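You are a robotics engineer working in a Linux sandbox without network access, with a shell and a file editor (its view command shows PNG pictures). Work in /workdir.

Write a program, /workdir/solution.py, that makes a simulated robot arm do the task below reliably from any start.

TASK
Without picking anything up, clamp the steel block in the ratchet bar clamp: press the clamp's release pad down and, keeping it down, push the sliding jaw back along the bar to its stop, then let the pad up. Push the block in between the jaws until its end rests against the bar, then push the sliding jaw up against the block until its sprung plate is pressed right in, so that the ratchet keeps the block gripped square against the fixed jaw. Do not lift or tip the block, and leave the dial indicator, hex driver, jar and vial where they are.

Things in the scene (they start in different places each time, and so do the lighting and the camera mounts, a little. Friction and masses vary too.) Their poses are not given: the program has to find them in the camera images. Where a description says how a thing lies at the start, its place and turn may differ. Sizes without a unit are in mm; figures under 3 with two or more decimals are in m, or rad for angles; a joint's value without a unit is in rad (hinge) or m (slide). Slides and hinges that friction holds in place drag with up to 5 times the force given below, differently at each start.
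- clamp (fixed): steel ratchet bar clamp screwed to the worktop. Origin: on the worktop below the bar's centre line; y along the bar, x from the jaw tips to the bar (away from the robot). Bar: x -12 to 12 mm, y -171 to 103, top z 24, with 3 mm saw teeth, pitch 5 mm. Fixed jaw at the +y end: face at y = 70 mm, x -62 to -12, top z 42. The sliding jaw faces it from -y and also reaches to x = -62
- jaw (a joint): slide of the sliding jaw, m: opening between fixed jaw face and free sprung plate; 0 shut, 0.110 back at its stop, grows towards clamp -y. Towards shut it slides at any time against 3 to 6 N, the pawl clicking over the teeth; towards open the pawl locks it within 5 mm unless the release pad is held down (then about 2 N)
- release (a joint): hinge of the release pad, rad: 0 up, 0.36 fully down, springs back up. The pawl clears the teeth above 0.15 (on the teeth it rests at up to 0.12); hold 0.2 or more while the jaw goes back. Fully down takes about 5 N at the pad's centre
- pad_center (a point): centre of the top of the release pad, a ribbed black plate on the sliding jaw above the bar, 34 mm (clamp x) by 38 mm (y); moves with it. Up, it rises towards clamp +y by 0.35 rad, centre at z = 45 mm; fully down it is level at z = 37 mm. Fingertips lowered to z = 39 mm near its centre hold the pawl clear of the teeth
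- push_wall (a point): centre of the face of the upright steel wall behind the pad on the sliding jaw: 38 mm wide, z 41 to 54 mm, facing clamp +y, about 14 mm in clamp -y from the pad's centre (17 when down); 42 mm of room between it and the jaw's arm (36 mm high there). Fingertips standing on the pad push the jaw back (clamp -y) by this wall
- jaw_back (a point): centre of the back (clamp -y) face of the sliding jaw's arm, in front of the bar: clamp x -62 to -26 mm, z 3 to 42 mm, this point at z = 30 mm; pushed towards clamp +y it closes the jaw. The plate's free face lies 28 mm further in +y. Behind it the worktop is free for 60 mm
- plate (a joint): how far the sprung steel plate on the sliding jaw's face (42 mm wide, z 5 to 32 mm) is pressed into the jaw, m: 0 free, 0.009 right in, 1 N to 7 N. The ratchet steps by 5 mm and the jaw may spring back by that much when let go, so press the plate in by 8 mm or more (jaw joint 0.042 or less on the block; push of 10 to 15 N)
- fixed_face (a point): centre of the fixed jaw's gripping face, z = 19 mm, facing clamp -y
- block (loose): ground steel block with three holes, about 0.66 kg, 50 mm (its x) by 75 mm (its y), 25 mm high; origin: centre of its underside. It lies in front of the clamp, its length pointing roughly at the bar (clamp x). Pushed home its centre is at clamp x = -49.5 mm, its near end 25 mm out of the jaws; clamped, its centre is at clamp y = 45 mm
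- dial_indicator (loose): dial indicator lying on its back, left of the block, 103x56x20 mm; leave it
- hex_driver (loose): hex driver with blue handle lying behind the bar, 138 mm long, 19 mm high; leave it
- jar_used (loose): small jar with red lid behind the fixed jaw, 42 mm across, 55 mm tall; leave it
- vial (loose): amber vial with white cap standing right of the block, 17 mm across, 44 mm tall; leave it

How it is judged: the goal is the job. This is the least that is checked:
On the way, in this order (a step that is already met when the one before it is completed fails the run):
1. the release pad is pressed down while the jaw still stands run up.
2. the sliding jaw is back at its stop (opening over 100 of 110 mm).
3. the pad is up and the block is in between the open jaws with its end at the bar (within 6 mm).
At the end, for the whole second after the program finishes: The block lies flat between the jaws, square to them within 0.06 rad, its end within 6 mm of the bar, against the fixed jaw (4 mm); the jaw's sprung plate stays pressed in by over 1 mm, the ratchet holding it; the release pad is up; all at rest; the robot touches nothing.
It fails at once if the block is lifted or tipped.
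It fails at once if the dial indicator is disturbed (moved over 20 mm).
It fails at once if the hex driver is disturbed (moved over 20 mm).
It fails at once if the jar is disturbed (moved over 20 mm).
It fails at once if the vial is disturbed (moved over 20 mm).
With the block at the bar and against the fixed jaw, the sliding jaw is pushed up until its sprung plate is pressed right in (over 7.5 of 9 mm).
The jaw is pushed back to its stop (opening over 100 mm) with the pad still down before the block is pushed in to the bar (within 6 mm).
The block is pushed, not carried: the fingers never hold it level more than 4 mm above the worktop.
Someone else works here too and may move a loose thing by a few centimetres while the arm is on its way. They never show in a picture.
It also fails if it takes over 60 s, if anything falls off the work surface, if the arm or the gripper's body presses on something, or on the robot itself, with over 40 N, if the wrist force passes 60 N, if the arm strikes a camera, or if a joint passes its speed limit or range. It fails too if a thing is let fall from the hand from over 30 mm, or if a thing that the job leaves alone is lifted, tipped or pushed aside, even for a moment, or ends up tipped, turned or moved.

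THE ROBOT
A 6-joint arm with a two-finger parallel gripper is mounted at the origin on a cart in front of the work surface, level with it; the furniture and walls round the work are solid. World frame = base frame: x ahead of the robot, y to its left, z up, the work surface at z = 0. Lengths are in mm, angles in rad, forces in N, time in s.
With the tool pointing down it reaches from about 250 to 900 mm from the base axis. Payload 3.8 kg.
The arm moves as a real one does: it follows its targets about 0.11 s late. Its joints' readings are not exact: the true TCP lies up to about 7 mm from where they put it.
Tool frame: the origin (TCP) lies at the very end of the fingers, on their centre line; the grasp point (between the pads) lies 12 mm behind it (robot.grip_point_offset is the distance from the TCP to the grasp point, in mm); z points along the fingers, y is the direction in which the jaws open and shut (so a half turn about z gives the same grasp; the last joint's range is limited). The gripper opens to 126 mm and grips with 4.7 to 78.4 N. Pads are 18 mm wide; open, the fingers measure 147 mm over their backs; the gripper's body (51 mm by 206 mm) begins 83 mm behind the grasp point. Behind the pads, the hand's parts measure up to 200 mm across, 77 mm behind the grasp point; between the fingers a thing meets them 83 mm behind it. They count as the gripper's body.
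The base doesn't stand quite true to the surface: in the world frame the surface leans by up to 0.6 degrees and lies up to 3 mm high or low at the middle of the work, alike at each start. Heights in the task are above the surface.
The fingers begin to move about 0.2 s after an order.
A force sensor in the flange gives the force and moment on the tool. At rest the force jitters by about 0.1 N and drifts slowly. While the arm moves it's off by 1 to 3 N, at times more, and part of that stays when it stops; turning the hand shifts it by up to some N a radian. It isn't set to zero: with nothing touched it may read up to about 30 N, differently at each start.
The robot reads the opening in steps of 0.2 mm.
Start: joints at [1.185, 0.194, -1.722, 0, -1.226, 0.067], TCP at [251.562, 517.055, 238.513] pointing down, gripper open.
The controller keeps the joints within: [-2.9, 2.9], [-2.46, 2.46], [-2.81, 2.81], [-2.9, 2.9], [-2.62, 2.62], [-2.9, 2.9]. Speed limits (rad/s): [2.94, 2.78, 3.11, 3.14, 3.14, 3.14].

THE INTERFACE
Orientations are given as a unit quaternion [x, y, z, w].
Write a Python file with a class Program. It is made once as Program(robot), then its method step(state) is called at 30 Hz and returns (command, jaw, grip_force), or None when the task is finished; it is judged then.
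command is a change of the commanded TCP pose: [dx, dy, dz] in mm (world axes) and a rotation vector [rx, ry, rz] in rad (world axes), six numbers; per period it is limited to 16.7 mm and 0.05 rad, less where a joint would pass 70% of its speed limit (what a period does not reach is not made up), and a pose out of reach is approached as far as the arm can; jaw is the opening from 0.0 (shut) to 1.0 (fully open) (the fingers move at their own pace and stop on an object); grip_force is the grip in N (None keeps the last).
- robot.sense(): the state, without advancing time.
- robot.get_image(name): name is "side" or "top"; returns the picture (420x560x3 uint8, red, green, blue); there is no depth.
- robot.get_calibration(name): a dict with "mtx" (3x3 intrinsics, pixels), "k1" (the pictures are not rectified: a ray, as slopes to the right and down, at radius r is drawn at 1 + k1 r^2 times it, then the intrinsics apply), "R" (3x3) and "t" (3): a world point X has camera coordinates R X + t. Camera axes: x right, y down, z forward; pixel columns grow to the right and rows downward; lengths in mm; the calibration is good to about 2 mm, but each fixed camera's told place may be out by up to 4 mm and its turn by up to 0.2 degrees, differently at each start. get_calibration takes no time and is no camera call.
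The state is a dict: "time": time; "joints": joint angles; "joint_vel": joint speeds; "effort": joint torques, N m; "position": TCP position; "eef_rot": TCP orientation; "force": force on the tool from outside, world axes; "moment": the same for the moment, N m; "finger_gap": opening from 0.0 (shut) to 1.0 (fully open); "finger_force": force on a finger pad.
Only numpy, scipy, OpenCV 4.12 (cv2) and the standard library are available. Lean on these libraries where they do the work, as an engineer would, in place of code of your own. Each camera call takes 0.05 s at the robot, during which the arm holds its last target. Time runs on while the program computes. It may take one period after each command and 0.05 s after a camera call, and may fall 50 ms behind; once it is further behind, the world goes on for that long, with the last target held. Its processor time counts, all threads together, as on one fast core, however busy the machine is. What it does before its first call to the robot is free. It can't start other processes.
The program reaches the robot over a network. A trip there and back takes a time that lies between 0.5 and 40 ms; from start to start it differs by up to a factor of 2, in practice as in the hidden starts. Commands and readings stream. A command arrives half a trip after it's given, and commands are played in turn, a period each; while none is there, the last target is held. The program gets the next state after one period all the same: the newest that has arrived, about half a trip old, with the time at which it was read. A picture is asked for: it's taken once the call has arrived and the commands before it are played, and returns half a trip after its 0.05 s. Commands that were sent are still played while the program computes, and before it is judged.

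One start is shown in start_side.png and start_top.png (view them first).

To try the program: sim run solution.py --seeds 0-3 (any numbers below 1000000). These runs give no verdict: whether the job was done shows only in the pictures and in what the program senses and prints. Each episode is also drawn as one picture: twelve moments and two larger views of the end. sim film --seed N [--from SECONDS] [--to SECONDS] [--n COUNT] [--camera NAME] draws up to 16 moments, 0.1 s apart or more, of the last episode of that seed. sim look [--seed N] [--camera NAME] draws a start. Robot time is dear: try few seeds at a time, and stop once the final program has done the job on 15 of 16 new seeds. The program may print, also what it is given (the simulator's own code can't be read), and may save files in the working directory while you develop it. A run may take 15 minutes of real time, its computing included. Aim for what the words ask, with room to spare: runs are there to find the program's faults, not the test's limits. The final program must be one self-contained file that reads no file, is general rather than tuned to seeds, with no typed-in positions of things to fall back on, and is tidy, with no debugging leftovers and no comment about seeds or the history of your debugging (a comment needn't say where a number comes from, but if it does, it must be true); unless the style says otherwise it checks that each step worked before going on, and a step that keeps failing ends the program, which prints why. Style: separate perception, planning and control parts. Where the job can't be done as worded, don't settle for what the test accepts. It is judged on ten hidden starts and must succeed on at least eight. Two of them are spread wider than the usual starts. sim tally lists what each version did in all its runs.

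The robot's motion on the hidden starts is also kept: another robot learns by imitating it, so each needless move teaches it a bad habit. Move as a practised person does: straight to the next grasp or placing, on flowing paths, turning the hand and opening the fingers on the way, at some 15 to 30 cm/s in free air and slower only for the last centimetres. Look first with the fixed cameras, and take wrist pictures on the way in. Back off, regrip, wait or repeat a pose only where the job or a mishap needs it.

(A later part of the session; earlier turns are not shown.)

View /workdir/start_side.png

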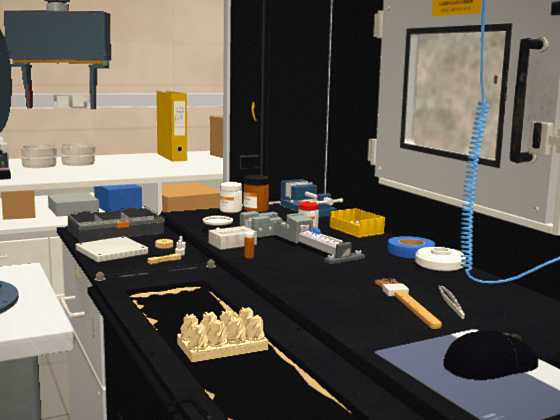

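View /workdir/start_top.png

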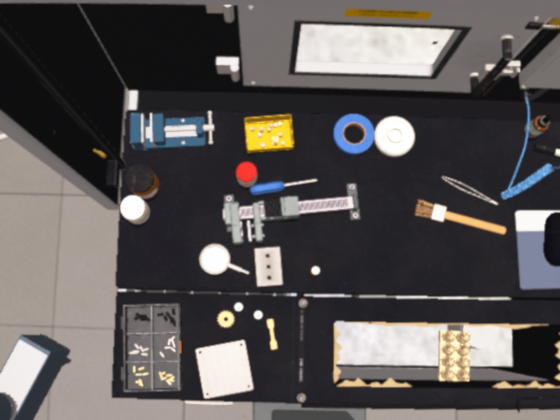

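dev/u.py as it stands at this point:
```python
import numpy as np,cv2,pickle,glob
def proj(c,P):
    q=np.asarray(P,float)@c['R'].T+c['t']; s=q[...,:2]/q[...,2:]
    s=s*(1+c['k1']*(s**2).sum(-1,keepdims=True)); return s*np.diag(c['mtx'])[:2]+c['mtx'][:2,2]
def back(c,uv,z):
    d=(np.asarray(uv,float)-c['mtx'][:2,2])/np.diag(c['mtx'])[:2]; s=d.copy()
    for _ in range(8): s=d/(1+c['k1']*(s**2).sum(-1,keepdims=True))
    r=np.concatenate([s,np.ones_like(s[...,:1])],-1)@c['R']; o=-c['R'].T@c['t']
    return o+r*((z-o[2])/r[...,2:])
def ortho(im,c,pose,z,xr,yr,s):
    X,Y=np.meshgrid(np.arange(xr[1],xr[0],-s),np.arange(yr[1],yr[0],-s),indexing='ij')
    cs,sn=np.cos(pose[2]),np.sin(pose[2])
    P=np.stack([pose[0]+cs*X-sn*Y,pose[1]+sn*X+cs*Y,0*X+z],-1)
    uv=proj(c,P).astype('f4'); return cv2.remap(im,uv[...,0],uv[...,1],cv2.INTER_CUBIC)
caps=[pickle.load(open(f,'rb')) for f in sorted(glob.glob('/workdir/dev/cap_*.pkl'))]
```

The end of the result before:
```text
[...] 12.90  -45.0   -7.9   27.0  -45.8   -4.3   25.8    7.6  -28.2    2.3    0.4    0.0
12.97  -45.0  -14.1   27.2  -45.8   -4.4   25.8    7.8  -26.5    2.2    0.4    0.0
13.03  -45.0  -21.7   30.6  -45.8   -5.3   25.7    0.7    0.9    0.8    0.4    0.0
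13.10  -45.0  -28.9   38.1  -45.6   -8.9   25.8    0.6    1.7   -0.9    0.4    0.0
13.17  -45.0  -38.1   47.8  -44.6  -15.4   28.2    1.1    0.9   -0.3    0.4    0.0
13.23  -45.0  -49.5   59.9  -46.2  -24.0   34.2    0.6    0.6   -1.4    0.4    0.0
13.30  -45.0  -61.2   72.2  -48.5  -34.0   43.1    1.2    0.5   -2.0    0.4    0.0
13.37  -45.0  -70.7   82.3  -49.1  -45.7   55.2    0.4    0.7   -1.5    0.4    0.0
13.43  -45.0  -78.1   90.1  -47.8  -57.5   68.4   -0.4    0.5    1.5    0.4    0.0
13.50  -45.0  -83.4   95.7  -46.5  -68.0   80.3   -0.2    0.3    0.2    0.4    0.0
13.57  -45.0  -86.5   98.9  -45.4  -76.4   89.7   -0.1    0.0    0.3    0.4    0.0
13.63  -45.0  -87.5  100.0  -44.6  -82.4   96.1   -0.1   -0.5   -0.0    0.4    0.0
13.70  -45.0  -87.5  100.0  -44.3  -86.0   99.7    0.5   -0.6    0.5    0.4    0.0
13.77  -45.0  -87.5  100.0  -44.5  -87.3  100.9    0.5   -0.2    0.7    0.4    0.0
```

View /workdir/pics/film_6_0.png

```bash
cd /workdir/dev; cat > ims.py <<'E'
import sys,pickle
from u import *
rows=[]
for n in sys.argv[1:]:
    log,ims,cl=pickle.load(open(f'/workdir/dev/r_{n}.pkl','rb'))
    T=[i for i in ims if i[0]=='top']; T=(T[:2]+T[-2:])
    rows.append(np.hstack([ortho(i[2],i[3],(cl['x'],cl['y'],cl['yaw']),25,(-180,40),(-110,130),.5) for i in T]))
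cv2.imwrite('/tmp/a.png',np.vstack(rows)[...,::-1])
E
python3 ims.py 624_90
```

View /tmp/a.png

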